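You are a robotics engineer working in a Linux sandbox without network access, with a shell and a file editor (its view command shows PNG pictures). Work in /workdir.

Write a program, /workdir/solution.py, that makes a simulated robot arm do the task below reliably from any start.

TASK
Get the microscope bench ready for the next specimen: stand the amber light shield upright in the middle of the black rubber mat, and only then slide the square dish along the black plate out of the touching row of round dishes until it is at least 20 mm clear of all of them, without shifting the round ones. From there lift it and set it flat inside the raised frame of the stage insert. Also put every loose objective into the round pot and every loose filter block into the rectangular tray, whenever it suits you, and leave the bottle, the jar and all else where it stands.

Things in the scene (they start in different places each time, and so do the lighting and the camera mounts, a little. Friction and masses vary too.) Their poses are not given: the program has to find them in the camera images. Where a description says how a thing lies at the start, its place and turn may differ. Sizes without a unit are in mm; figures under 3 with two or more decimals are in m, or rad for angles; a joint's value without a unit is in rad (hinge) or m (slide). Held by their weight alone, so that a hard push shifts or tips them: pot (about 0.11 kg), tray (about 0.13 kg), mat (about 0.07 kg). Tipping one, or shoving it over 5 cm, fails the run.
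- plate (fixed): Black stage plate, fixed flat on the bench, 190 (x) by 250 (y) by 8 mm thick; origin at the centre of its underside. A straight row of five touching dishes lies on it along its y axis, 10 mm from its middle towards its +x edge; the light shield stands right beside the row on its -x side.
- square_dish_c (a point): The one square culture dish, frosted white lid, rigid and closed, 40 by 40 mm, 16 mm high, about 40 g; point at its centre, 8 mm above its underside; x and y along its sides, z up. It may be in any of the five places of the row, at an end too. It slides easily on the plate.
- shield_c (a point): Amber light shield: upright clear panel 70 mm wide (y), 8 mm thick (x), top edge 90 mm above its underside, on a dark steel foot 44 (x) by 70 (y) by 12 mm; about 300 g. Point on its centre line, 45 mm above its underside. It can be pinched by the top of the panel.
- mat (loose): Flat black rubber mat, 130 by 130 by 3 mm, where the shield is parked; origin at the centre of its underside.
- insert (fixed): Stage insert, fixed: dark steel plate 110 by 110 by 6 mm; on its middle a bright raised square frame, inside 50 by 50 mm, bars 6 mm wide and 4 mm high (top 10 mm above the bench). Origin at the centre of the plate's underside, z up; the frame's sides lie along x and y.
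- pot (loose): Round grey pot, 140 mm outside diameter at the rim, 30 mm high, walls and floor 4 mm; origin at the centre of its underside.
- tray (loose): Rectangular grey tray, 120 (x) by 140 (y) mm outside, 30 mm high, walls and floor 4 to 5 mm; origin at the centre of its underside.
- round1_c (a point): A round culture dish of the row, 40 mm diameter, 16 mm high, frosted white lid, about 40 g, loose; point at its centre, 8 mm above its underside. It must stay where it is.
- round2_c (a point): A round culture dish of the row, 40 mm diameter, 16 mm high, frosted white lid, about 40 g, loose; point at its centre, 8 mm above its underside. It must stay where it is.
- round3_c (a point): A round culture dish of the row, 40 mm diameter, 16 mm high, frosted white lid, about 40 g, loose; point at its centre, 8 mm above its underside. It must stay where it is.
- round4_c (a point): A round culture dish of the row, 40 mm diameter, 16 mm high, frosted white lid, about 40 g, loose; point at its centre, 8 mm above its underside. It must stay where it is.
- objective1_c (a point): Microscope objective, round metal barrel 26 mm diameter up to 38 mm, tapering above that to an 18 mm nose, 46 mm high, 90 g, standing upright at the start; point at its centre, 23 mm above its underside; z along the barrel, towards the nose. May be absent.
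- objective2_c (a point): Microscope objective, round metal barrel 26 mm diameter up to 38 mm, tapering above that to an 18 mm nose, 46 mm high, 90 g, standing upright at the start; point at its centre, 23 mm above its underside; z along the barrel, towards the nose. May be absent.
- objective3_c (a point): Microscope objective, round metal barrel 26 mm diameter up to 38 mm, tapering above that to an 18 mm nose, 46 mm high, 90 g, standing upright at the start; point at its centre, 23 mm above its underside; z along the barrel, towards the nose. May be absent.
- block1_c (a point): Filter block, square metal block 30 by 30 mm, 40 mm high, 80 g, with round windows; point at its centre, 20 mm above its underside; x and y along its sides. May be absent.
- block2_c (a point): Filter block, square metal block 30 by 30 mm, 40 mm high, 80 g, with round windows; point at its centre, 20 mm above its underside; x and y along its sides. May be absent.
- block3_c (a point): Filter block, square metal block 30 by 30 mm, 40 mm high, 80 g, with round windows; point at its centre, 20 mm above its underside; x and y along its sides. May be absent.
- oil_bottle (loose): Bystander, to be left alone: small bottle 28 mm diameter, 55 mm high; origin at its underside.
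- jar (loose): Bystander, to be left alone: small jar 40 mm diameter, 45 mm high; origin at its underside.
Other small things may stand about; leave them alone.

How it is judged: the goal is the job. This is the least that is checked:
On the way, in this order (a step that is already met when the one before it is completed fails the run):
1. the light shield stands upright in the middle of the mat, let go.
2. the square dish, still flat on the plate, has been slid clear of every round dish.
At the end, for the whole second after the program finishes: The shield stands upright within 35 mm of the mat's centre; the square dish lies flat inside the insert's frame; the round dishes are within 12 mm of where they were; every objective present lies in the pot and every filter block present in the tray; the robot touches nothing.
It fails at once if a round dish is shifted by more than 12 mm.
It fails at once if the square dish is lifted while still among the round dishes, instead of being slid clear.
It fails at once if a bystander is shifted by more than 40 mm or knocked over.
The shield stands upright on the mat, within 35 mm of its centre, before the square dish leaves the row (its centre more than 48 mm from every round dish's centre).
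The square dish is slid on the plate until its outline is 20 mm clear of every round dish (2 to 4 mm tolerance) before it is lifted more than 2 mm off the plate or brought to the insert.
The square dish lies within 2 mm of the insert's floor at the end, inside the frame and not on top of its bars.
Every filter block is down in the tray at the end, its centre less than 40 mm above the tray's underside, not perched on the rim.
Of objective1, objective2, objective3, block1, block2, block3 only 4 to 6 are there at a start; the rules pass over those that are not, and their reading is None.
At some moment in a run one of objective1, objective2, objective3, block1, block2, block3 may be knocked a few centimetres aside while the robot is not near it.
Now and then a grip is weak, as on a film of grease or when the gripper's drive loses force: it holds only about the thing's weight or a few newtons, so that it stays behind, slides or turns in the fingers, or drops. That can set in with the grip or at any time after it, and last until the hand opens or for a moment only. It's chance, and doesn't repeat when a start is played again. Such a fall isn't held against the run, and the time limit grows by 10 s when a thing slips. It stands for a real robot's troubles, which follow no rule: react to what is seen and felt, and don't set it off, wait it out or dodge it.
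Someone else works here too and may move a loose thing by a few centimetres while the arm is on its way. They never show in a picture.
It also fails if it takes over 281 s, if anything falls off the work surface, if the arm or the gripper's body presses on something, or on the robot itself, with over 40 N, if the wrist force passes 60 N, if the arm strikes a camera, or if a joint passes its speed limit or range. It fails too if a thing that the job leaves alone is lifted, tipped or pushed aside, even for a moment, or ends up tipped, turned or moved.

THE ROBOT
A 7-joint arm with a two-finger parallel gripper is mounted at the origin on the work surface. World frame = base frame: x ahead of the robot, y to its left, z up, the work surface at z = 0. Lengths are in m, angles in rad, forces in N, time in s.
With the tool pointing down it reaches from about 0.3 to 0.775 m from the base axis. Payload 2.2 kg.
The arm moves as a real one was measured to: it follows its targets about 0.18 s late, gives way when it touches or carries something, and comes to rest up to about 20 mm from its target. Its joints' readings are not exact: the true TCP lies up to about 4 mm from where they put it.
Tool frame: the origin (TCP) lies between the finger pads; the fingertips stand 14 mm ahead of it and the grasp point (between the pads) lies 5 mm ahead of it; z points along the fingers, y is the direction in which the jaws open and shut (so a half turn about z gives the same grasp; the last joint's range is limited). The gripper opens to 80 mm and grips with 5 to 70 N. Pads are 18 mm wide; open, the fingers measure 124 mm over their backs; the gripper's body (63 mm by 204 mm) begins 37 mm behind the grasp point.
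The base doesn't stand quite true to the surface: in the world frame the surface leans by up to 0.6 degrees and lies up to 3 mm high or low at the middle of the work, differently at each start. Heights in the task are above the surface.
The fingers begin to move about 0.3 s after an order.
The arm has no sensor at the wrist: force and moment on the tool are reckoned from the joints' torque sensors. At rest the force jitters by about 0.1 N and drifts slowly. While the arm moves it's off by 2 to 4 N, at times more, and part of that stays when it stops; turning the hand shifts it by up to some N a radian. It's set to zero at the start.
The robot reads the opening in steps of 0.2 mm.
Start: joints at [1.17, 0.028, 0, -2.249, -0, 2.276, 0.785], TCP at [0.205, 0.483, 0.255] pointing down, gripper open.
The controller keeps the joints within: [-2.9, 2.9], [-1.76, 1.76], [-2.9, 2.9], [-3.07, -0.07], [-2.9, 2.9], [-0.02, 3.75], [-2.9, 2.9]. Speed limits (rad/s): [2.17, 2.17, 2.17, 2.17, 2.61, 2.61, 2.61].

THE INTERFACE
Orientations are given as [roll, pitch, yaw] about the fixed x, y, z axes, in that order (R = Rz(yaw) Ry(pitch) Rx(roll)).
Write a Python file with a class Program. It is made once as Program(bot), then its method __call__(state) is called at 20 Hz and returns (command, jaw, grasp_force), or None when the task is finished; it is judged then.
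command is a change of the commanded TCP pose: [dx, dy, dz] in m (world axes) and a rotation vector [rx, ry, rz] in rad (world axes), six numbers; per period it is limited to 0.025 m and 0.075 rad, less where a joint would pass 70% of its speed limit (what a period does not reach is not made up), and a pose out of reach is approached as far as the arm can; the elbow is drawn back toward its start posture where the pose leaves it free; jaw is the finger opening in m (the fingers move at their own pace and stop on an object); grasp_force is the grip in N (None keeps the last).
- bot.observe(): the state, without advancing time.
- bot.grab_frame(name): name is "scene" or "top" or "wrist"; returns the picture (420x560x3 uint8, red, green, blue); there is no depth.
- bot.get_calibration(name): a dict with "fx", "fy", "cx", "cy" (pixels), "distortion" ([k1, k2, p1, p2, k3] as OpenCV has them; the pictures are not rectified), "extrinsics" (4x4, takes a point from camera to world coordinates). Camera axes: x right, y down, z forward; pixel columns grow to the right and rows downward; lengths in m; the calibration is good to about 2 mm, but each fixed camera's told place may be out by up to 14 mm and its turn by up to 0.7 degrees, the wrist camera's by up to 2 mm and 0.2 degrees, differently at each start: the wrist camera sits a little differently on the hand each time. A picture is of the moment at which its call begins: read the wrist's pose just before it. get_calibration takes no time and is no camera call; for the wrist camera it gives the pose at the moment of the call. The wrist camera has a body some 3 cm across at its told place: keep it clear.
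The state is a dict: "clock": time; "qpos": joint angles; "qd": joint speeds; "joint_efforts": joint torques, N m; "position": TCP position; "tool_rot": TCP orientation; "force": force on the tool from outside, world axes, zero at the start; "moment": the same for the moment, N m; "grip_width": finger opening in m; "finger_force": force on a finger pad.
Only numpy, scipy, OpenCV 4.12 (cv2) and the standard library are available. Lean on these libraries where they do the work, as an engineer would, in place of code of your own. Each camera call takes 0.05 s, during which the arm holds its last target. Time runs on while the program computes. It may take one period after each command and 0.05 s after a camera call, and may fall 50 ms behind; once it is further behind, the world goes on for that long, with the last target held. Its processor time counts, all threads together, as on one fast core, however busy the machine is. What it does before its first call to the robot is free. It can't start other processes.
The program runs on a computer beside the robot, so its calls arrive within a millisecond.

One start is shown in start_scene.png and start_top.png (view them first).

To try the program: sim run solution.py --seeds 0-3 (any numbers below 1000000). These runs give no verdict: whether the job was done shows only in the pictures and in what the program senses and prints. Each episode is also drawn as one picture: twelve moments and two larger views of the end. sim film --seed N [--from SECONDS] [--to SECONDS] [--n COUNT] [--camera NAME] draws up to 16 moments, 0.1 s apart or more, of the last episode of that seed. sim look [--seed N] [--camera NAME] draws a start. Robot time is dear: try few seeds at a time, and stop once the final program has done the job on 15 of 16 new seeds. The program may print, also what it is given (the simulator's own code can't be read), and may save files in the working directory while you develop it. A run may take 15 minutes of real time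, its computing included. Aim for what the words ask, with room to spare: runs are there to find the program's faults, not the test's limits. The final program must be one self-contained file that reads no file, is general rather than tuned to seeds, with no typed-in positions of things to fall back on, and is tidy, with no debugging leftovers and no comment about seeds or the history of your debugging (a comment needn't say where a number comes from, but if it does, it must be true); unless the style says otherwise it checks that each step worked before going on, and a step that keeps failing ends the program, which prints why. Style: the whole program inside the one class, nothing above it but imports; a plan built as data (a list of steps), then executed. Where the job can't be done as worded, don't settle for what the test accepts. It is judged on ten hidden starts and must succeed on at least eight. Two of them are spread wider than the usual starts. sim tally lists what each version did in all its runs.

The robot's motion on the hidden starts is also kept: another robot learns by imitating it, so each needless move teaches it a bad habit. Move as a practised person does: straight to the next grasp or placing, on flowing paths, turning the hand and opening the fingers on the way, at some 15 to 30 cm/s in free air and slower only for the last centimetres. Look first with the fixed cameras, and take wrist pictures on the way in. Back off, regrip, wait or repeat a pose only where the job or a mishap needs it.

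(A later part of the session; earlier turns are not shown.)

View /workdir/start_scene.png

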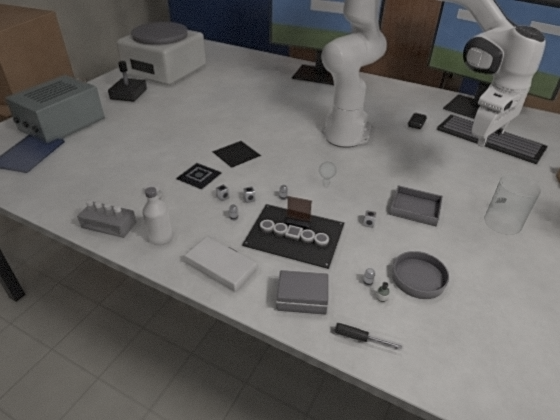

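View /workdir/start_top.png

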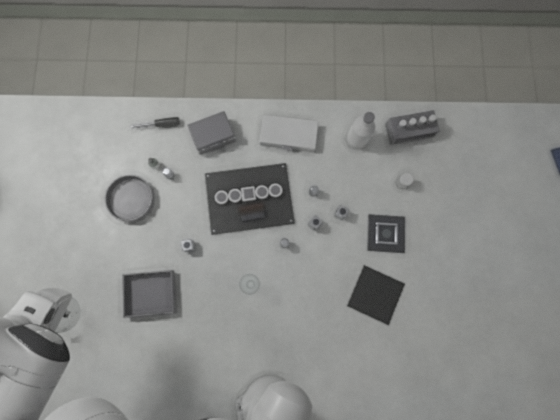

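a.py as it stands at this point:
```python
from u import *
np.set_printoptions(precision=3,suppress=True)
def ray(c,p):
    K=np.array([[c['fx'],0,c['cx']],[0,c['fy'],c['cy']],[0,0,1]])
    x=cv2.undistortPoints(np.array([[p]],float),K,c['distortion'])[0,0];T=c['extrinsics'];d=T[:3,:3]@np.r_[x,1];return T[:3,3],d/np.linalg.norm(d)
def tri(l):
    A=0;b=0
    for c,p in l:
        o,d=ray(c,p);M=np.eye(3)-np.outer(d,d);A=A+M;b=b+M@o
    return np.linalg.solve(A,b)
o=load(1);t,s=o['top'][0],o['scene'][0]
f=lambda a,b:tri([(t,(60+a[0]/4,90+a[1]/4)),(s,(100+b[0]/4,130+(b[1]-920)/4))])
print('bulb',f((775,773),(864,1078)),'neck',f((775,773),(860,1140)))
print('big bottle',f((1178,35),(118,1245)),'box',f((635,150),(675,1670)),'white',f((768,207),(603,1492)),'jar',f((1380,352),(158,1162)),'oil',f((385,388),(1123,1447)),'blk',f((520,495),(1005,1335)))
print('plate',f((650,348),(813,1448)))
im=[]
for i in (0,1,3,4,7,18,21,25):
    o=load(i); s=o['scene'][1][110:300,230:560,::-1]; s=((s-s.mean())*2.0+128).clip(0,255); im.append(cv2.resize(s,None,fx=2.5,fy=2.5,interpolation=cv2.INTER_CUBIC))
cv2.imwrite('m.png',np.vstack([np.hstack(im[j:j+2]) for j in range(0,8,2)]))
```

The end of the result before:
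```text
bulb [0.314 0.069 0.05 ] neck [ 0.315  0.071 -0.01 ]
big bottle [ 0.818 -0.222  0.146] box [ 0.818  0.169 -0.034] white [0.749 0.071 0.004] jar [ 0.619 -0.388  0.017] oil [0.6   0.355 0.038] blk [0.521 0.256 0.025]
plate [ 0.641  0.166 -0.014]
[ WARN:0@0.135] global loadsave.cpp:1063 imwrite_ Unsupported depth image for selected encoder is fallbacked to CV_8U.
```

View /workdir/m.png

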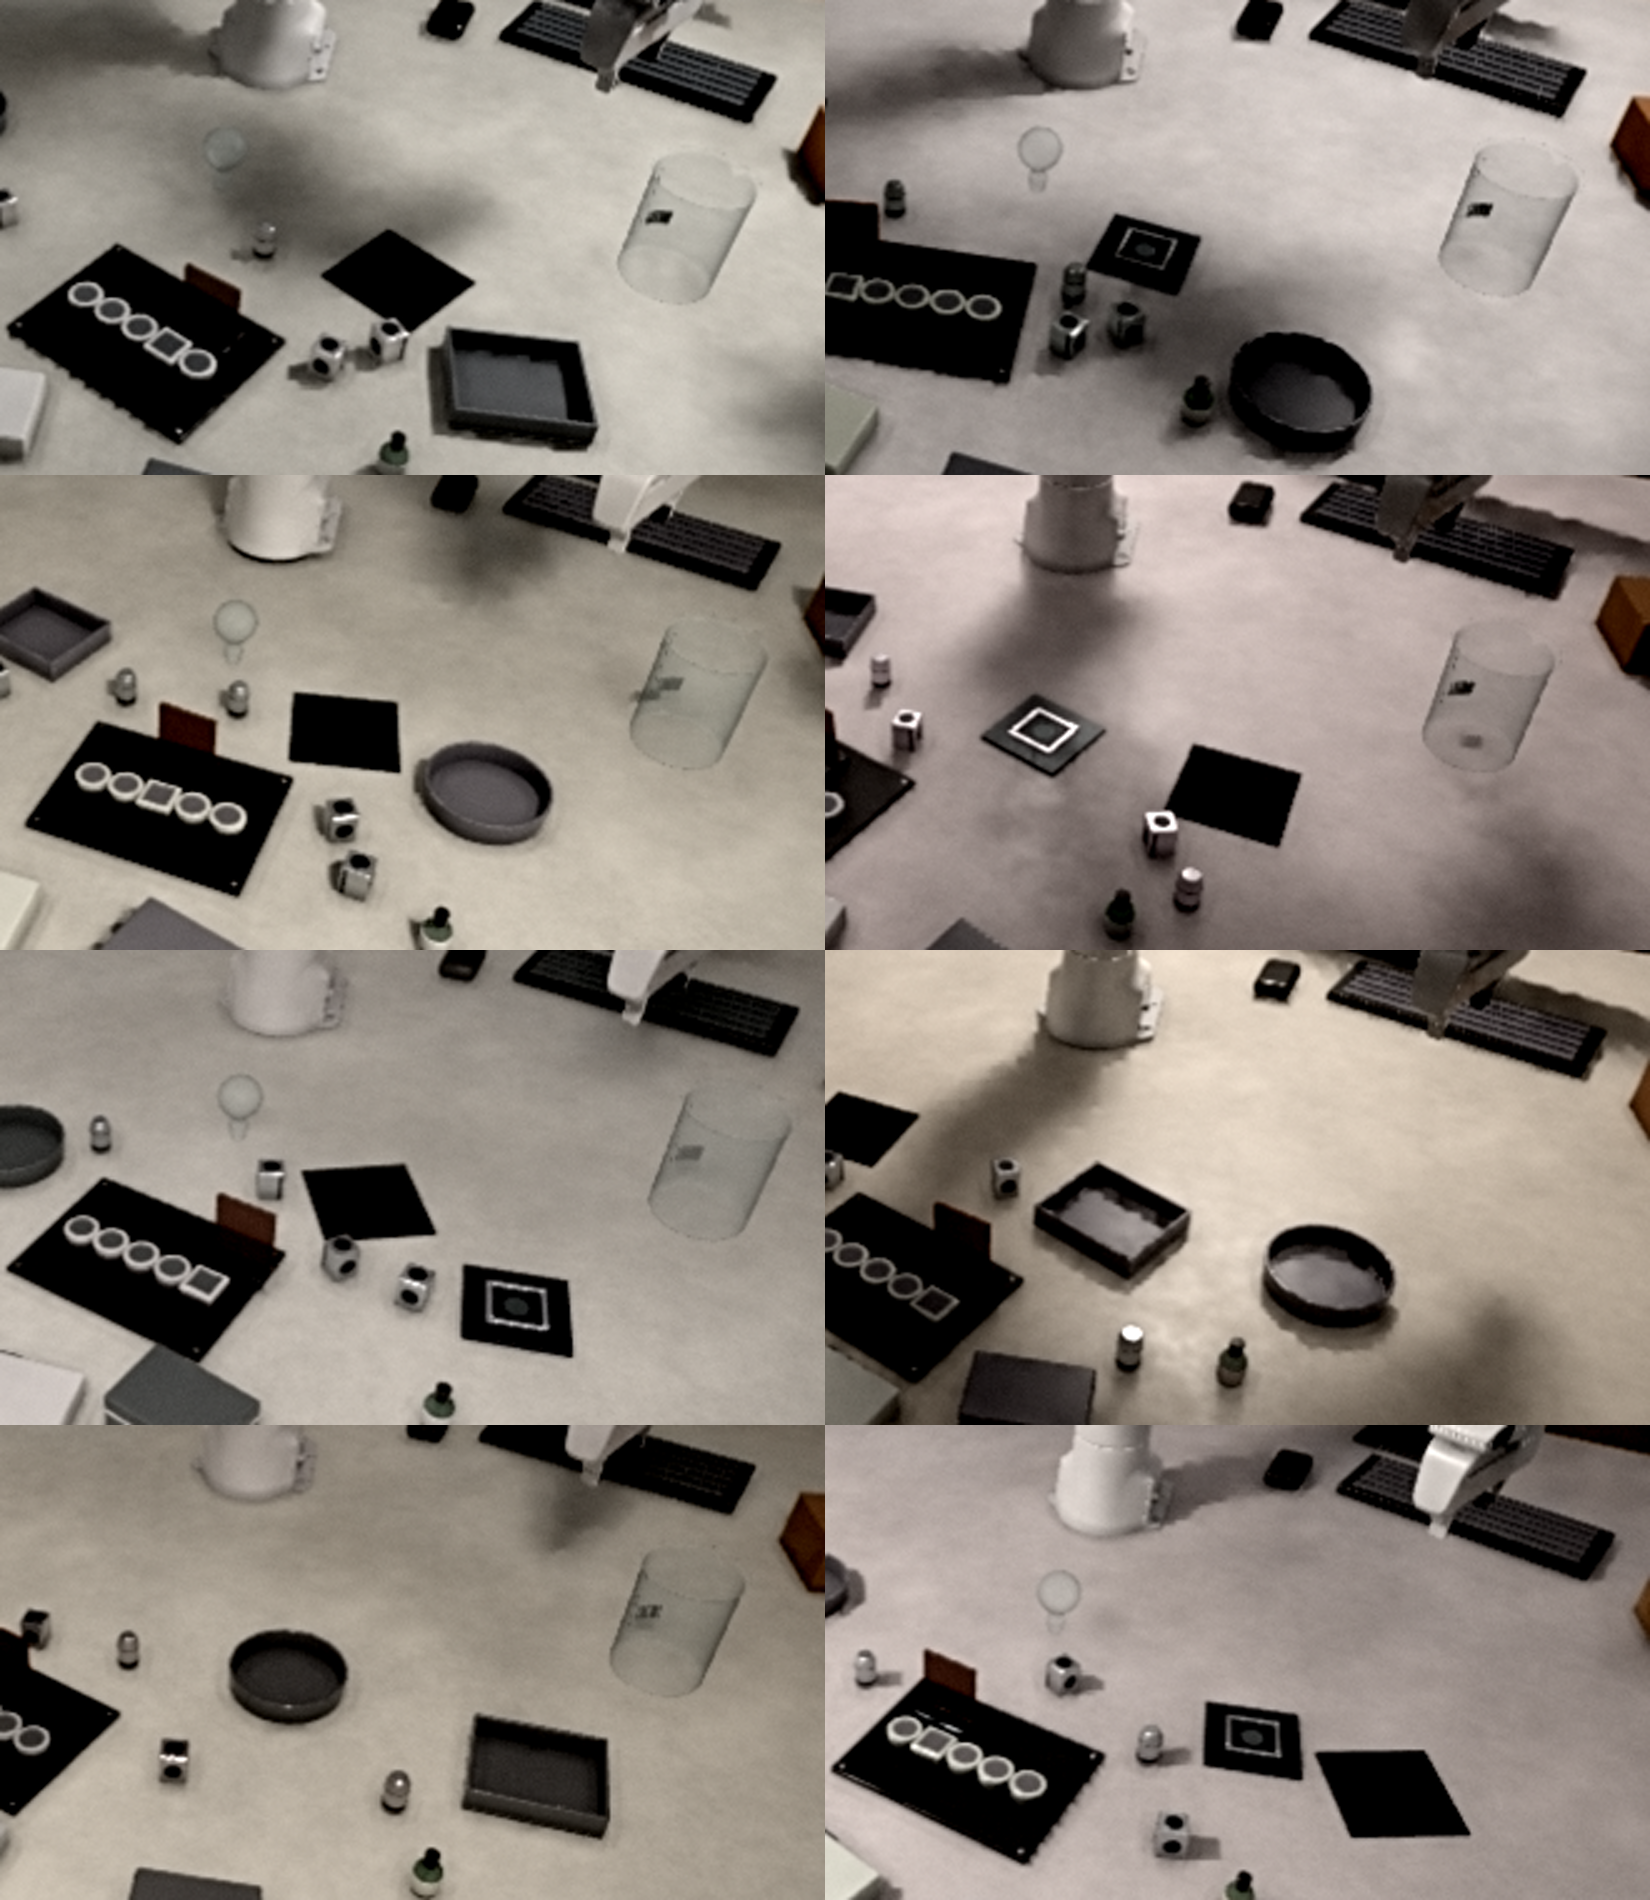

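```bash
cd /workdir; cat > ctl.py <<'E'
import numpy as np, pickle, os
from scipy.spatial.transform import Rotation as R
class Program:
    def __init__(s,bot):
        s.bot=bot; s.g=s.run(); s.log=[]
    def __call__(s,st):
        s.st=st
        try: return next(s.g)
        except StopIteration:
            pickle.dump(s.log,open('/workdir/ctl.pkl','wb')); return None
    def tick(s,goal,yaw,vm):
        dt=.05; d=goal-s.p; n=np.linalg.norm(d)+1e-9
        sp=lambda n,a,vm:min(vm,np.sqrt(2*a*n+(a*.1)**2)-a*.1)
        dv=d/n*sp(n,.5,vm)-s.v; s.v+=dv*min(1,.8*dt/(np.linalg.norm(dv)+1e-9)); s.p+=s.v*dt
        e=yaw-s.y; s.w+=np.clip(np.sign(e)*sp(abs(e),2,1)-s.w,-.15,.15); s.y+=s.w*dt
        Rr=R.from_euler('xyz',[np.pi,0,s.y]); Rm=R.from_euler('xyz',s.st['tool_rot'])
        err=np.r_[s.p-s.v*dt-s.st['position'],(Rr*Rm.inv()).as_rotvec()-[0,0,s.w*dt]]
        kp,ki,ld=s.G
        s.I=np.clip(s.I+ki*dt*np.clip(err,-s.lim,s.lim),-4*s.lim,4*s.lim)
        o=ld*np.r_[s.v,0,0,s.w]+kp*err+s.I
        dp=s.p+o[:3]-s.cp; dp*=min(1,.0249/(np.linalg.norm(dp)+1e-9))
        dr=(R.from_rotvec(o[3:])*Rr*s.cR.inv()).as_rotvec(); dr*=min(1,.0749/(np.linalg.norm(dr)+1e-9))
        s.cp+=dp; s.cR=R.from_rotvec(dr)*s.cR
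        s.log.append((s.st,s.p.copy(),err,s.tag,s.cp.copy(),s.cR.as_rotvec()))
        return np.r_[dp,dr],.08,20
    def go(s,p,y,v,wait):
        p=np.array(p); E=[]
        while np.linalg.norm(p-s.p)>3e-4 or abs(y-s.y)>.005: yield s.tick(p,y,v); E.append(s.log[-1][2])
        for i in range(wait): yield s.tick(p,y,v); E.append(s.log[-1][2])
        E=np.array(E)*1000; np.set_printoptions(precision=1,suppress=True,linewidth=200)
        print(s.G,p*1000,'max',abs(E).max(0),'arr',E[-wait],'end',E[-1])
    def run(s):
        s.p=np.array(s.st['position']);s.cp=s.p.copy();s.v=np.zeros(3);s.y=s.st['tool_rot'][2];s.w=0;s.I=np.zeros(6)
        s.cR=R.from_euler('xyz',[np.pi,0,s.y]); s.lim=np.array([.005]*3+[.015]*3)
        for s.G in [(.5,3,.15),(1,6,.15),(2,8,.15),(1.5,12,.15)]:
            s.tag=s.G
            yield from s.go((.58,0,.25),1.5,.28,1)
            yield from s.go((.58,0,.17),1.5,.12,10)
            yield from s.go((.51,0.01,.17),1.5,.06,10)
            yield from s.go((.45,.3,.22),.5,.28,10)
E
sim run ctl.py --seeds 0
```

```text
seed 0: ran (32.7 s)
  peaks (forces smoothed over 0.04 s; joint_speed as a share of its limit): {'wrist_N': 8.85, 'joint_speed': 0.8}
  printed:
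    (0.5, 3, 0.15) [580.   0. 250.] max [12.7 22.3  6.6 15.9 21.9 56.2] arr [-2.8 -0.5  1.7  3.1 -1.6 -0. ] end [-2.8 -0.5  1.7  3.1 -1.6 -0. ]
    (0.5, 3, 0.15) [580.   0. 170.] max [ 3.   1.8 15.6 11.6 10.9  1.6] arr [-2.1  0.   2.9 -3.  -3.1  1.2] end [ -2.   -1.1  -0.  -10.8   0.6  -1.3]
    (0.5, 3, 0.15) [510.  10. 170.] max [ 7.5  1.5  2.5  9.5  3.9 15.5] arr [ 5.  -0.9 -2.2 -2.4  1.8 -1. ] end [ 4.4 -0.2 -2.4 -2.1  3.3 -1.1]
    (0.5, 3, 0.15) [450. 300. 220.] max [ 8.1 21.   9.2  3.3  7.8 44.2] arr [-2.   1.   1.3 -1.  -2.5 -2.1] end [-2.   1.   1.3  0.3 -1.6 -0.5]
    (1, 6, 0.15) [580.   0. 250.] max [10.4 22.3  8.3 13.9 13.7 66. ] arr [-4.8 10.1 -3.3 -0.9  8.7 12.3] end [-4.8 10.1 -3.3 -0.9  8.7 12.3]
    (1, 6, 0.15) [580.   0. 170.] max [ 3.7 10.2 12.9  7.1 13.6 19.5] arr [-2.3  0.1 -2.3 -3.7  7.8  6.6] end [-1.  -4.8  1.3 -6.7  1.  -1.5]
    (1, 6, 0.15) [510.  10. 170.] max [ 8.3  4.4  8.   5.6 17.6  4.4] arr [ 6.6 -1.7 -7.4 -1.2  7.6 -0.8] end [-1.2  0.3  0.7  0.6  4.6  2.8]
    (1, 6, 0.15) [450. 300. 220.] max [ 9.3 19.4  7.7  4.3  8.7 42.2] arr [  3.2  -6.4  -0.1  -2.5   2.6 -11. ] end [-4.   6.   0.   4.2 -0.4 15.1]
    (2, 8, 0.15) [580.   0. 250.] max [20.  54.5 11.8 17.  15.8 43.4] arr [-10.6  50.6 -11.8 -15.4  -2.   13.5] end [-10.6  50.6 -11.8 -15.4  -2.   13.5]
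    (2, 8, 0.15) [580.   0. 170.] max [20.5 78.4 37.9 28.1 38.6 43. ] arr [  9.7 -68.1  31.4  -1.2  13.1  24.5] end [-20.5  12.4 -37.9 -22.1  38.6  10.9]
    (2, 8, 0.15) [510.  10. 170.] max [26.1 78.6 55.7 24.4 52.  33. ] arr [ -4.7  41.3  -9.5  -9.1 -16.9   9.6] end [ 24.6 -13.7  39.9   5.7 -48.7  30.4]
    (2, 8, 0.15) [450. 300. 220.] max [ 29.   79.9  45.7  35.   54.1 114.4] arr [ 11.9  -6.8 -29.2  16.9 -25.3 -53.1] end [-29.   21.5   8.2   8.6 -19.5 -22.3]
    (1.5, 12, 0.15) [580.   0. 250.] max [59.6 51.4 41.9 38.5 40.5 53.3] arr [  1.8 -15.9  28.   -6.3  -3.9 -41.8] end [  1.8 -15.9  28.   -6.3  -3.9 -41.8]
    (1.5, 12, 0.15) [580.   0. 170.] max [24.6 69.1 40.1 20.1 47.7 47.2] arr [ 18.1  55.2  21.1 -19.3  -1.4   3.4] end [-18.3 -16.  -17.7   0.9   9.7  27.9]
    (1.5, 12, 0.15) [510.  10. 170.] max [20.6 74.9 51.8 25.9 43.1 38. ] arr [ -6.2  -9.1 -24.7   4.2 -13.   22.4] end [ 12.7 -37.2  47.8  12.5 -24.  -29.2]
    (1.5, 12, 0.15) [450. 300. 220.] max [ 24.1 113.5  43.1  36.2  45.   38.6] arr [ 10.9  -0.8  10.8  20.1 -10.2 -16.2] end [ -8.   -1.8 -10.7 -11.4  12.  -33.3]
seed 0 drawn, picture: /workdir/pics/film_43_0.png
1 run
```

```bash
cd /workdir; which gcc cc; cat > arm.py <<'E'
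import numpy as np,pickle
from scipy.spatial.transform import Rotation as R
A=[0,0,0,.0825,-.0825,0,.088];D=[.333,0,.316,0,.384,0,0];AL=np.array([0,-1,1,1,-1,1,1])*np.pi/2
MS=[4.97,.647,3.229,3.588,1.226,1.667,.736+.9]
CM=np.array([[.0039,.002,-.048],[-.003,-.029,.0035],[.0275,.039,-.0665],[-.053,.104,.027],[-.012,.041,-.038],[.06,-.014,-.0105],[.005,0,.11]])
IN=[.009,.015,.025,.025,.025,.004,.008]
Q0=np.array([1.17,.028,0,-2.249,0,2.276,.785])
def fk(q,tcp=.2104,mass=False):
    T=np.eye(4);Ts=[]
    for i in range(7):
        c,s,ca,sa=np.cos(q[i]),np.sin(q[i]),np.cos(AL[i]),np.sin(AL[i])
        T=T@np.array([[c,-s,0,A[i]],[s*ca,c*ca,-sa,-sa*D[i]],[s*sa,c*sa,ca,ca*D[i]],[0,0,0,1]]);Ts.append(T)
    Ts=np.array(Ts);Z=Ts[:,:3,2];O=Ts[:,:3,3]
    p=T[:3,3]+T[:3,2]*tcp;h=.70710678;Rm=T[:3,:3]@np.array([[h,h,0],[-h,h,0],[0,0,1]])
    J=np.vstack([np.cross(Z,p-O).T,Z.T])
    if not mass:return p,Rm,J
    M=np.zeros((7,7))
    for i in range(7):
        c=O[i]+Ts[i,:3,:3]@CM[i];Jv=np.cross(Z,c-O).T;Jv[:,i+1:]=0;Jw=Z.T.copy();Jw[:,i+1:]=0
        M+=MS[i]*Jv.T@Jv+IN[i]*Jw.T@Jw
    return p,Rm,J,M
def ik(qt,p,Rm,k):
    for it in range(2):
        pp,RR,J=fk(qt);Jp=np.linalg.pinv(J)
        qt=qt+Jp@np.r_[p-pp,R.from_matrix(Rm@RR.T).as_rotvec()]
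        if it==0: qt=qt+k*(np.eye(7)-Jp@J)@(Q0-qt)
    return qt
E
cat > a.py <<'E'
from arm import *
np.set_printoptions(precision=3,suppress=True,linewidth=200)
L=pickle.load(open('ctl.pkl','rb'))
for i in (0,50,100,300): print(fk(L[i][0]['qpos'])[0]-L[i][0]['position'], R.from_matrix(fk(L[i][0]['qpos'])[1]).as_euler('xyz')-L[i][0]['tool_rot'])
import cv2
im=np.full((900,1600,3),255,np.uint8)
for a in range(3):
    r=np.array([l[1][a] for l in L]);m=np.array([l[0]['position'][a] for l in L]);c=np.array([l[4][a] for l in L])
    for s,col in((r,(0,160,0)),(m,(0,0,255)),(c,(255,0,0))):
        y=300*a+150-(s-r.mean())*(1200,450,1500)[a];cv2.polylines(im,[np.c_[np.arange(len(s))*4,y].astype(np.int32)],False,col,1,cv2.LINE_AA)
cv2.imwrite('m.png',im)
print(np.array([l[0]['qpos'] for l in L[:200:10]]))
E
python3 a.py
```

View /workdir/m.png

```text
[-0.    -0.    -0.005] [ 0. -0.  0.]
[-0.    -0.    -0.005] [ 0. -0.  0.]
[-0.     0.    -0.005] [-0. -0.  0.]
[ 0.     0.    -0.005] [-0. -0.  0.]
[[ 1.17   0.032  0.    -2.249 -0.     2.277  0.785]
 [ 1.089 -0.029 -0.093 -2.341 -0.     2.299  0.355]
 [ 0.937 -0.163 -0.22  -2.478 -0.046  2.321  0.037]
 [ 0.751 -0.153 -0.349 -2.458 -0.056  2.328 -0.27 ]
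 [ 0.56   0.038 -0.42  -2.261  0.012  2.305 -0.584]
 [ 0.401  0.198 -0.406 -2.061  0.086  2.24  -0.766]
 [ 0.33   0.208 -0.341 -2.042  0.089  2.234 -0.774]
 [ 0.263  0.308 -0.268 -2.091  0.108  2.375 -0.788]
 [ 0.215  0.331 -0.22  -2.093  0.113  2.411 -0.791]
 [ 0.186  0.322 -0.191 -2.098  0.103  2.411 -0.791]
 [ 0.178  0.235 -0.168 -2.224  0.067  2.453 -0.761]
 [ 0.163  0.169 -0.145 -2.326  0.042  2.491 -0.73 ]
 [ 0.144  0.126 -0.124 -2.376  0.03   2.504 -0.717]
 [ 0.13   0.126 -0.106 -2.376  0.025  2.504 -0.698]
 [ 0.293  0.094  0.    -2.368  0.002  2.467  0.046]
 [ 0.444  0.078  0.089 -2.288 -0.011  2.373  0.744]
 [ 0.483  0.131  0.097 -2.221 -0.014  2.35   0.875]
 [ 0.496  0.131  0.089 -2.219 -0.015  2.348  0.88 ]
 [ 0.462  0.118  0.033 -2.219 -0.022  2.336  0.604]
 [ 0.293  0.09  -0.065 -2.219  0.007  2.307 -0.212]]
which: no gcc in (/usr/local/sbin:/usr/local/bin:/usr/sbin:/usr/bin:/sbin:/bin)
which: no cc in (/usr/local/sbin:/usr/local/bin:/usr/sbin:/usr/bin:/sbin:/bin)
```

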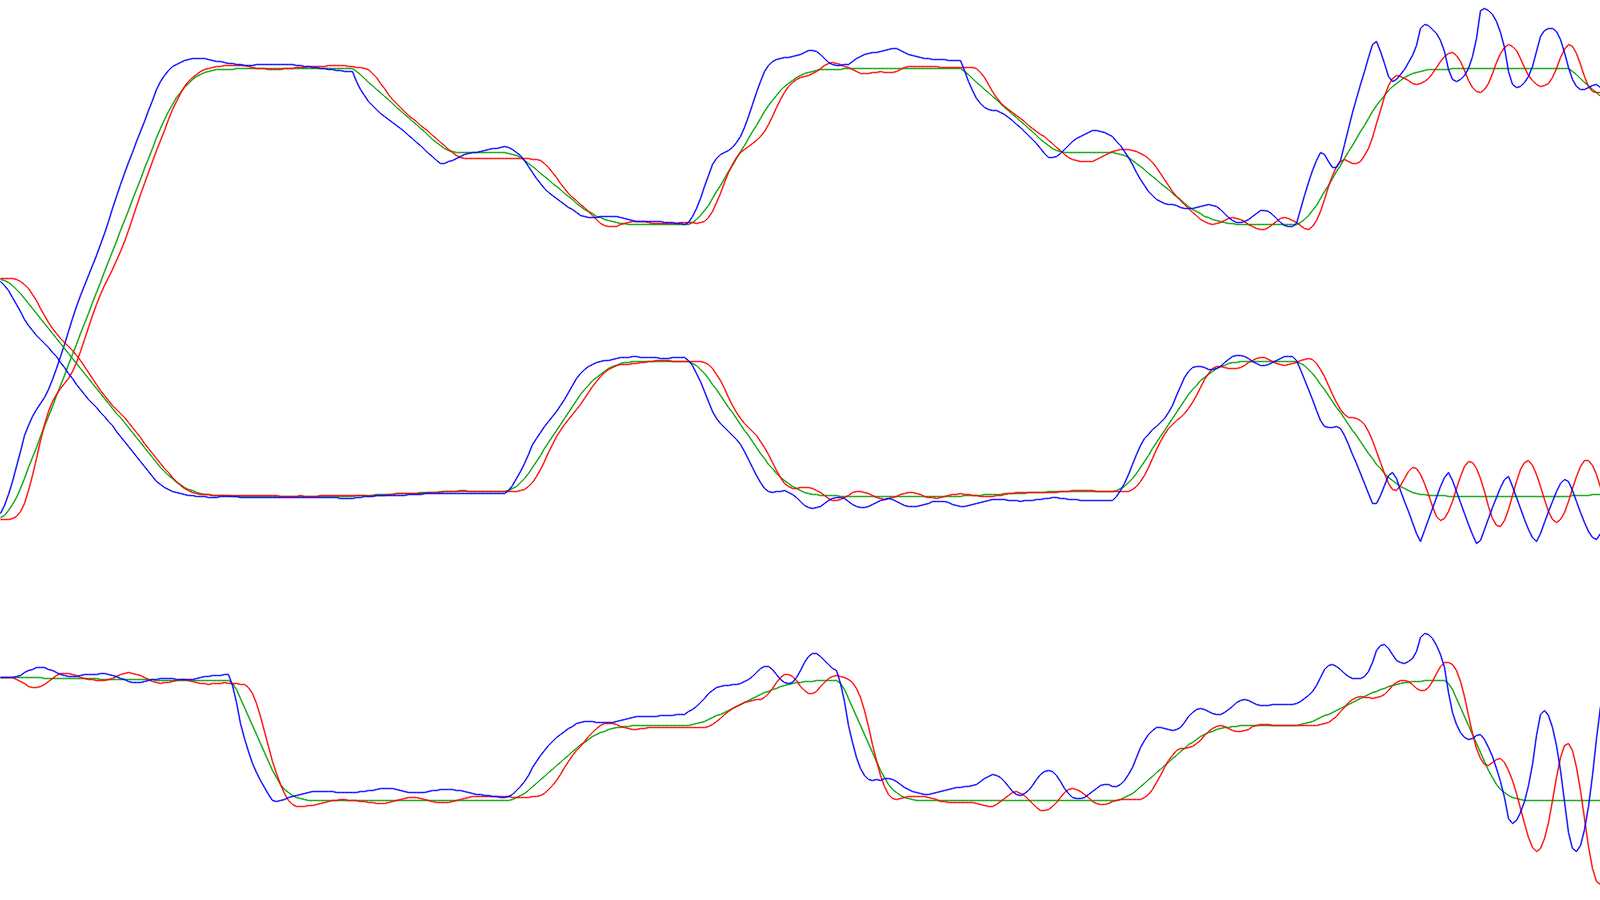

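```bash
cd /workdir; sed -i 's/tcp=.2104/tcp=.2054/' arm.py; cat >> arm.py <<'E'
LIM=np.array([2.17]*4+[2.61]*3)*.7*.05
def target(qt,c,k):
    p,Rm,J=fk(qt);qn=ik(qt,p+c[:3],R.from_rotvec(c[3:]).as_matrix()@Rm,k)
    return qt+(qn-qt)/max(1,np.max(abs(qn-qt)/LIM))
def unpack(x):
    return dict(kq=np.exp(x[:7]),kd=np.exp(x[7:14]),fr=np.exp(x[14:21]),kx=np.exp(x[[21]*3+[22]*3]),dx=np.exp(x[[23]*3+[24]*3]),arm=np.exp(x[[25]*4+[26]*3]),delay=x[27])
X0=np.r_[np.log([40,30,50,25,35,25,10, 4,6,5,5,3,2,1, .8,.8,.8,.8,.4,.3,.3, 750,15,37,2,.2,.08]),.03]
def advance(P,q,qd,qts,t,M,J,n=10,ext=0):
    K=np.diag(P['kq'])+J.T@(P['kx'][:,None]*J);Dm=np.diag(P['kd'])+J.T@(P['dx'][:,None]*J);M=M+np.diag(P['arm']);h=.05/n
    for i in range(n):
        u=np.clip((t+(i+1)/n-P['delay']/.05),0,len(qts)-1.0001);a=int(u);qt=qts[a]+(u-a)*(qts[a+1]-qts[a])
        v=qd;rhs=M@qd+h*(K@(qt-q)+ext);B=M+h*Dm
        for it in range(2): v=np.linalg.solve(B+np.diag(h*P['fr']/np.sqrt(v*v+4e-6)),rhs)
        qd=v;q=q+h*qd
    return q,qd
E
cat > fit.py <<'E'
import os;os.environ['OMP_NUM_THREADS']=os.environ['OPENBLAS_NUM_THREADS']='1'
from arm import *
from scipy.optimize import least_squares
from multiprocessing import Pool
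np.set_printoptions(precision=3,suppress=True,linewidth=200)
L=pickle.load(open('ctl.pkl','rb'))[:400]
A_=[(l[0],l[4],l[5]) for l in L]; B_=pickle.load(open('d/p0.pkl','rb'))[1]
def prep(L,k,R0):
    pp=L[0][0]['position'];rr=R0;qt=Q0.copy();qts=[qt];obs={};t=0
    for st,p,r in L:
        T=int(round(st['clock']/.05))
        while len(qts)<T+1:qts.append(qt)
        obs[T]=st['qpos'];r=R.from_rotvec(r);qt=target(qt,np.r_[p-pp,(r*rr.inv()).as_rotvec()],k);pp,rr=p,r;qts.append(qt)
    MJ=[];q=Q0
    for T in range(len(qts)): q=obs.get(T,q);f=fk(q,mass=True);MJ.append((f[3],f[2]))
    return np.array(qts),obs,MJ
def data(k): return [prep(A_,k,R.from_euler('xyz',[np.pi,0,1.17])),prep(B_,k,R.from_euler('xyz',B_[0][0]['tool_rot']))]
best=None
for k in (.01,.02,.03,.05,.07):
    d=data(k);e=np.concatenate([[qts[max(T-3,0),2]-q[2] for T,q in obs.items()] for qts,obs,_ in d]);print(k,e.std())
    if best is None or e.std()<best[0]:best=(e.std(),k,d)
_,k,DD=best
def res(x):
    P=unpack(x);out=[]
    for qts,obs,MJ in DD:
        q=obs[0];qd=q*0
        for T in range(len(qts)-1):
            if T in obs:
                e=q-obs[T];c=MJ[T][1]@e;out.append(np.r_[c[:3]*1000,c[3:]*300,e[2]*30])
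            q,qd=advance(P,q,qd,qts,T,*MJ[T],n=5)
    return np.r_[np.ravel(out),(x-X0)*2]
pool=Pool(4)
def jac(x):
    r=pool.map(res,[x]+[x+np.eye(28)[i]*(.002 if i==27 else .02) for i in range(28)]);return np.array([(r[i+1]-r[0])/(.002 if i==27 else .02) for i in range(28)]).T
print(res(X0)[:-28].reshape(-1,7).std(0))
s=least_squares(res,X0,jac,max_nfev=20,x_scale=np.r_[np.ones(27),.05],loss='soft_l1')
r=s.fun[:-28].reshape(-1,7);print(k,unpack(s.x),r[:280].std(0),r[280:400].std(0),r[400:].std(0));pickle.dump((s.x,k),open('fit.pkl','wb'))
E
time python3 fit.py
```

```text
0.01 0.136753025228171
0.02 0.1334832930301686
0.03 0.13588696540093023
0.05 0.14135979722271474
0.07 0.14514375841669622
[ 8.618 18.966  9.518  5.852  4.736  8.252  3.926]
0.02 {'kq': array([140.528,  58.415,  22.046,  61.697,  37.652,  35.003,   8.719]), 'kd': array([ 7.372,  7.08 ,  2.778, 11.15 ,  4.704,  1.423,  1.171]), 'fr': array([0.056, 2.798, 0.728, 1.598, 1.58 , 1.053, 0.562]), 'kx': array([447.159, 447.159, 447.159,  23.816,  23.816,  23.816]), 'dx': array([45.276, 45.276, 45.276,  2.979,  2.979,  2.979]), 'arm': array([0.273, 0.273, 0.273, 0.273, 0.015, 0.015, 0.015]), 'delay': np.float64(0.07843931924229836)} [1.333 2.923 2.324 1.408 1.69  2.389 3.352] [2.68  4.217 2.37  2.569 2.674 2.208 1.381] [2.241 1.139 5.343 2.432 3.493 0.828 5.513]

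real	0m15.440s
user	0m42.445s
sys	0m0.168s
```

```bash
cd /workdir; sed -i 's/@(Q0-qt)/@((Q0-qt)*np.array([0,1,1,1,1,1,0]))/' arm.py; sed -i 's/for k in (.01,.02,.03,.05,.07)/for k in (.02,.03,.04,.05,.06,.08,.1)/' fit.py; time python3 fit.py
```

```text
0.02 0.034821035423806435
0.03 0.010223701823767806
0.04 0.01905154725179393
0.05 0.03425420681500431
0.06 0.046489837957374686
0.08 0.06420123440621579
0.1 0.07619906039103334
[ 8.294 18.976  8.135  4.363  3.784  6.245  0.493]
0.03 {'kq': array([102.568,  46.854, 199.013,  30.893,  80.25 ,  29.13 ,  19.917]), 'kd': array([14.984,  6.508, 31.167,  7.331,  5.688,  1.729,  2.13 ]), 'fr': array([0.916, 1.448, 0.685, 1.001, 2.058, 0.932, 0.957]), 'kx': array([270.602, 270.602, 270.602,  24.729,  24.729,  24.729]), 'dx': array([14.845, 14.845, 14.845,  3.473,  3.473,  3.473]), 'arm': array([0.168, 0.168, 0.168, 0.168, 0.081, 0.081, 0.081]), 'delay': np.float64(0.07014585724911963)} [1.158 1.052 1.865 0.552 0.601 0.446 0.226] [1.294 1.169 2.756 0.401 0.881 0.445 0.171] [0.976 0.605 1.719 0.57  0.384 0.383 0.291]

real	0m17.637s
user	0m47.201s
sys	0m0.191s
```

```bash
cd /workdir; cat > tune.py <<'E'
import os;os.environ['OMP_NUM_THREADS']=os.environ['OPENBLAS_NUM_THREADS']='1'
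from arm import *
from multiprocessing import Pool
np.set_printoptions(precision=2,suppress=True,linewidth=200)
x,k=pickle.load(open('fit.pkl','rb'))
P0=unpack(x)
_,_,J,_=fk(np.array([0,.3,0,-2.2,0,2.5,.8]),mass=True);K=np.diag(P0['kq'])+J.T@(P0['kx'][:,None]*J)
PLAY=P0['fr']/np.diag(K)
MOVES=[((.55,0,.15),1.5,.25,0),((.553,0.002,.03),1.5,.12,8),((.485,0.01,.03),1.5,.06,4),((.485,.01,.12),1.5,.2,0),((.4,-.35,.1),.3,.25,0),((.398,-.352,.03),.3,.1,8),((.4,-.35,.14),.3,.2,0),((.62,.25,.11),.2,.25,0),((.624,.247,.03),.2,.12,8)]
def run(a,verbose=False):
    G,fs=a
    kp,ki,ld,d,gf,lam,eps,kd,lim=G
    P=dict(P0);P['fr']=P0['fr']*fs
    q=Q0.copy();qd=q*0;qt=q.copy();qts=[qt];p=fk(q)[0];r=np.r_[p,1.17];v=np.zeros(4);I=np.zeros(6);cp=p.copy();cR=R.from_euler('xyz',[np.pi,0,1.17]);H=[(0,*r)];T=0;cost=[];last=-1;ep=np.zeros(6);V=[]
    sp=lambda n,a,vm:min(vm,np.sqrt(2*a*n+(a*.1)**2)-a*.1)
    for g,y,vm,wait in MOVES:
        g=np.array(g);w=0;E=[]
        while w<=wait:
            p,Rm,J,M=fk(q,mass=True)
            for _ in range(T-last):
                dd=g-r[:3];n=np.linalg.norm(dd)+1e-9;dv=dd/n*sp(n,.4 if not wait else .2,vm)-v[:3];v[:3]+=dv*min(1,.7*.05/(np.linalg.norm(dv)+1e-9))
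                e=y-r[3];v[3]+=np.clip(np.sign(e)*sp(abs(e),2,1)-v[3],-.15,.15);r=r+v*.05
            last=T;H.append((T*.05+.05,*r));h=np.array(H[-12:]);m=np.array([np.interp(T*.05-d,h[:,0],h[:,i+1]) for i in range(4)])
            err=np.r_[m[:3]-p,(R.from_euler('xyz',[np.pi,0,m[3]])*R.from_matrix(Rm).inv()).as_rotvec()]
            L=np.array([1,1,1,3,3,3])*lim
            I=np.clip(I+ki*.05*np.clip(err,-L,L),-L/lim*.015,L/lim*.015);tw=np.r_[v[:3],0,0,v[3]]
            Jp=np.linalg.pinv(J);want=Jp@(tw+lam*err)
            o=ld*tw+kp*err+kd*(err-ep)/.05+I+gf*J@(PLAY*np.tanh(want/eps));ep=err
            c=np.r_[r[:3]+o[:3]-cp,(R.from_rotvec(o[3:])*R.from_euler('xyz',[np.pi,0,r[3]])*cR.inv()).as_rotvec()]
            c/=max(1,np.linalg.norm(c[:3])/.0249,np.linalg.norm(c[3:])/.0749,np.max(abs(Jp@c)/LIM)/.85)
            cp=cp+c[:3];cR=R.from_rotvec(c[3:])*cR;qt=target(qt,c,k);qts.append(qt)
            q,qd=advance(P,q,qd,qts,T,M,J,n=4);T+=1;V.append(J[:3]@qd)
            if T%7==0 and not wait: qts.append(qt);q,qd=advance(P,q,qd,qts,T,M,J,n=4);T+=1;V.append(J[:3]@qd)
            if n<(.001 if wait else .02) and abs(e)<.03:w+=1
            E.append(err*[1e3,1e3,1e3,150,150,80])
        E=np.array(E)
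        cost.append((E[-wait-6:]**2).sum(1).mean()+.3*(E**2).sum(1).mean() if wait else .03*(E**2).sum(1).mean())
        if verbose:print(g,abs(E).max(0),E[-wait-1],E[-1])
    j=(np.diff(V,2,axis=0)**2).sum(1).mean()*1e4
    if verbose:print('jerk',j)
    return sum(cost)+j*8
if __name__=='__main__':
    print(PLAY*1000)
    mu=np.log([.3,3,.06,.08,.7,4,.02,.02,.003]);sd=np.ones(9)*.6;pool=Pool(4);rng=np.random.default_rng(0)
    run(([.5,3,.15,.0,0,1,1,0,.005],1),True)
    for it in range(14):
        X=mu+sd*rng.normal(size=(24,9));c=np.array(pool.map(run,[(np.exp(x),f) for x in X for f in(.75,1.25)])).reshape(-1,2).mean(1);b=X[np.argsort(c)[:6]]
        sd=.6*sd+.4*np.sqrt(((b-mu)**2).mean(0));mu=b.mean(0);print(np.sort(c)[:3],np.exp(mu).round(4).tolist())
    run((np.exp(mu),1),True)
E
time python3 tune.py
```

```text
[ 4.34  8.8   2.16  6.51 19.46 13.83 21.44]
[0.55 0.   0.15] [10.46 19.21  4.85  2.67  1.62  4.56] [-4.17  5.88  4.29  1.65  1.39 -0.  ] [-4.17  5.88  4.29  1.65  1.39 -0.  ]
[0.55 0.   0.03] [ 4.84  3.87 15.03  1.59  2.08  0.97] [ 0.27 -0.89  5.28 -0.89 -0.28 -0.11] [-4.11  1.43  1.84 -0.4   0.82 -0.97]
[0.48 0.01 0.03] [10.91  1.45  4.27  0.39  2.2   1.11] [ 2.16 -0.61 -1.51 -0.03  0.22 -0.04] [ 0.99  0.26 -2.55 -0.06  0.53  0.  ]
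[0.48 0.01 0.12] [ 7.91  1.29 24.11  0.96  1.68  0.24] [ -7.91   0.15 -16.08  -0.96   1.19   0.14] [ -7.91   0.15 -16.08  -0.96   1.19   0.14]
[ 0.4  -0.35  0.1 ] [ 7.98 20.05 27.66  2.88  3.72  6.24] [ 0.13  1.9  -0.24  1.03 -0.27  2.91] [ 0.13  1.9  -0.24  1.03 -0.27  2.91]
[ 0.4  -0.35  0.03] [ 4.1   4.81 10.7   1.99  2.    2.59] [-3.79  2.22 -1.98 -1.32  1.1   0.57] [-1.76  2.57  0.55 -0.45  0.31 -0.82]
[ 0.4  -0.35  0.14] [ 6.26  5.72 26.3   1.76  3.33  1.19] [ -5.1    2.89 -19.53   0.61   3.33  -0.25] [ -5.1    2.89 -19.53   0.61   3.33  -0.25]
[0.62 0.25 0.11] [13.62 13.36 17.68  1.37  3.24  3.19] [-4.25 -4.59  1.05 -0.07 -0.43 -0.06] [-4.25 -4.59  1.05 -0.07 -0.43 -0.06]
[0.62 0.25 0.03] [ 5.51  4.38 16.91  1.59  2.28  0.51] [-4.36 -2.28 -3.31  0.65  1.09  0.05] [-1.51 -0.36  3.07  1.25 -0.36  0.19]
jerk 4.205007950480587
[102.41 105.73 114.06] [0.2574, 3.4081, 0.0663, 0.0979, 0.5201, 3.7846, 0.0182, 0.0206, 0.0027]
[73.77 78.25 98.65] [0.3232, 3.3378, 0.0572, 0.1302, 0.5686, 3.3808, 0.0144, 0.0196, 0.004]
[78.21 87.99 89.28] [0.3381, 3.3982, 0.0611, 0.1178, 0.6403, 2.2206, 0.0131, 0.0317, 0.0039]
[83.99 89.53 92.19] [0.2689, 3.808, 0.0613, 0.1168, 0.6258, 1.9719, 0.0092, 0.0376, 0.0038]
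[75.26 78.66 88.75] [0.2205, 3.3593, 0.0656, 0.1019, 0.6575, 1.7033, 0.0087, 0.0445, 0.0047]
[75.37 76.95 81.84] [0.2203, 3.2491, 0.0644, 0.1269, 0.5926, 1.7941, 0.009, 0.0677, 0.0055]
[70.53 71.41 71.87] [0.2349, 3.8275, 0.0586, 0.1311, 0.6617, 1.784, 0.013, 0.0568, 0.0037]
[75.93 76.87 80.6 ] [0.179, 3.4405, 0.061, 0.132, 0.6878, 2.5942, 0.012, 0.0529, 0.0038]
[68.91 73.78 74.  ] [0.1843, 3.6242, 0.0601, 0.1221, 0.6607, 2.0059, 0.011, 0.0578, 0.0041]
[73.69 73.78 74.32] [0.2117, 3.6922, 0.0601, 0.1198, 0.6405, 2.9927, 0.008, 0.0545, 0.0043]
[72.34 73.39 73.94] [0.2169, 3.7612, 0.0653, 0.1264, 0.6229, 3.0102, 0.0076, 0.0514, 0.0037]
[71.15 71.79 72.51] [0.1963, 3.8104, 0.06, 0.1221, 0.5972, 2.9884, 0.0061, 0.0508, 0.0036]
[68.79 69.31 71.64] [0.2165, 3.7223, 0.0584, 0.1266, 0.6024, 3.1446, 0.0067, 0.05, 0.0034]
[68.8  68.96 69.08] [0.2323, 3.7904, 0.0559, 0.1205, 0.6084, 4.1613, 0.0076, 0.0553, 0.0037]
[0.55 0.   0.15] [6.28 8.43 3.77 1.71 1.13 1.25] [0.21 3.14 3.44 1.55 0.59 0.22] [0.21 3.14 3.44 1.55 0.59 0.22]
[0.55 0.   0.03] [3.69 2.1  6.52 1.23 1.69 0.64] [-1.06 -0.28 -0.69 -0.81  0.02  0.15] [-0.38  0.05 -0.11 -0.3  -0.17 -0.64]
[0.48 0.01 0.03] [9.25 2.56 5.75 0.83 0.53 0.99] [ 1.78  0.86 -0.54  0.22  0.02 -0.09] [ 2.44  1.48 -0.12 -0.03 -0.36  0.46]
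[0.48 0.01 0.12] [ 4.77  1.62 10.    0.44  0.78  0.91] [-4.77  0.9  -4.35 -0.43  0.78  0.03] [-4.77  0.9  -4.35 -0.43  0.78  0.03]
[ 0.4  -0.35  0.1 ] [ 8.79  5.53 10.78  1.36  2.17  1.75] [ 4.99  1.73  0.63  1.1  -0.42  1.75] [ 4.99  1.73  0.63  1.1  -0.42  1.75]
[ 0.4  -0.35  0.03] [3.4  2.06 5.94 1.16 1.36 1.69] [-0.44 -0.17 -0.48 -1.16  0.17  0.23] [-0.92  0.43 -0.3  -0.05  0.33 -0.7 ]
[ 0.4  -0.35  0.14] [ 6.26  6.67 12.63  1.16  1.37  1.19] [-5.58  6.11 -5.94  0.62  1.37 -0.37] [-5.58  6.11 -5.94  0.62  1.37 -0.37]
[0.62 0.25 0.11] [10.16  5.38  8.29  0.76  1.52  0.25] [-0.75 -0.81  1.55 -0.1  -0.6   0.01] [-0.75 -0.81  1.55 -0.1  -0.6   0.01]
[0.62 0.25 0.03] [5.07 2.87 7.39 1.36 1.45 0.26] [-0.67  0.67 -1.99  0.59 -0.3   0.11] [-1.17 -0.23 -0.54  0.23  0.54  0.1 ]
jerk 3.2822772259297843

real	0m55.215s
user	3m30.307s
sys	0m0.114s
```

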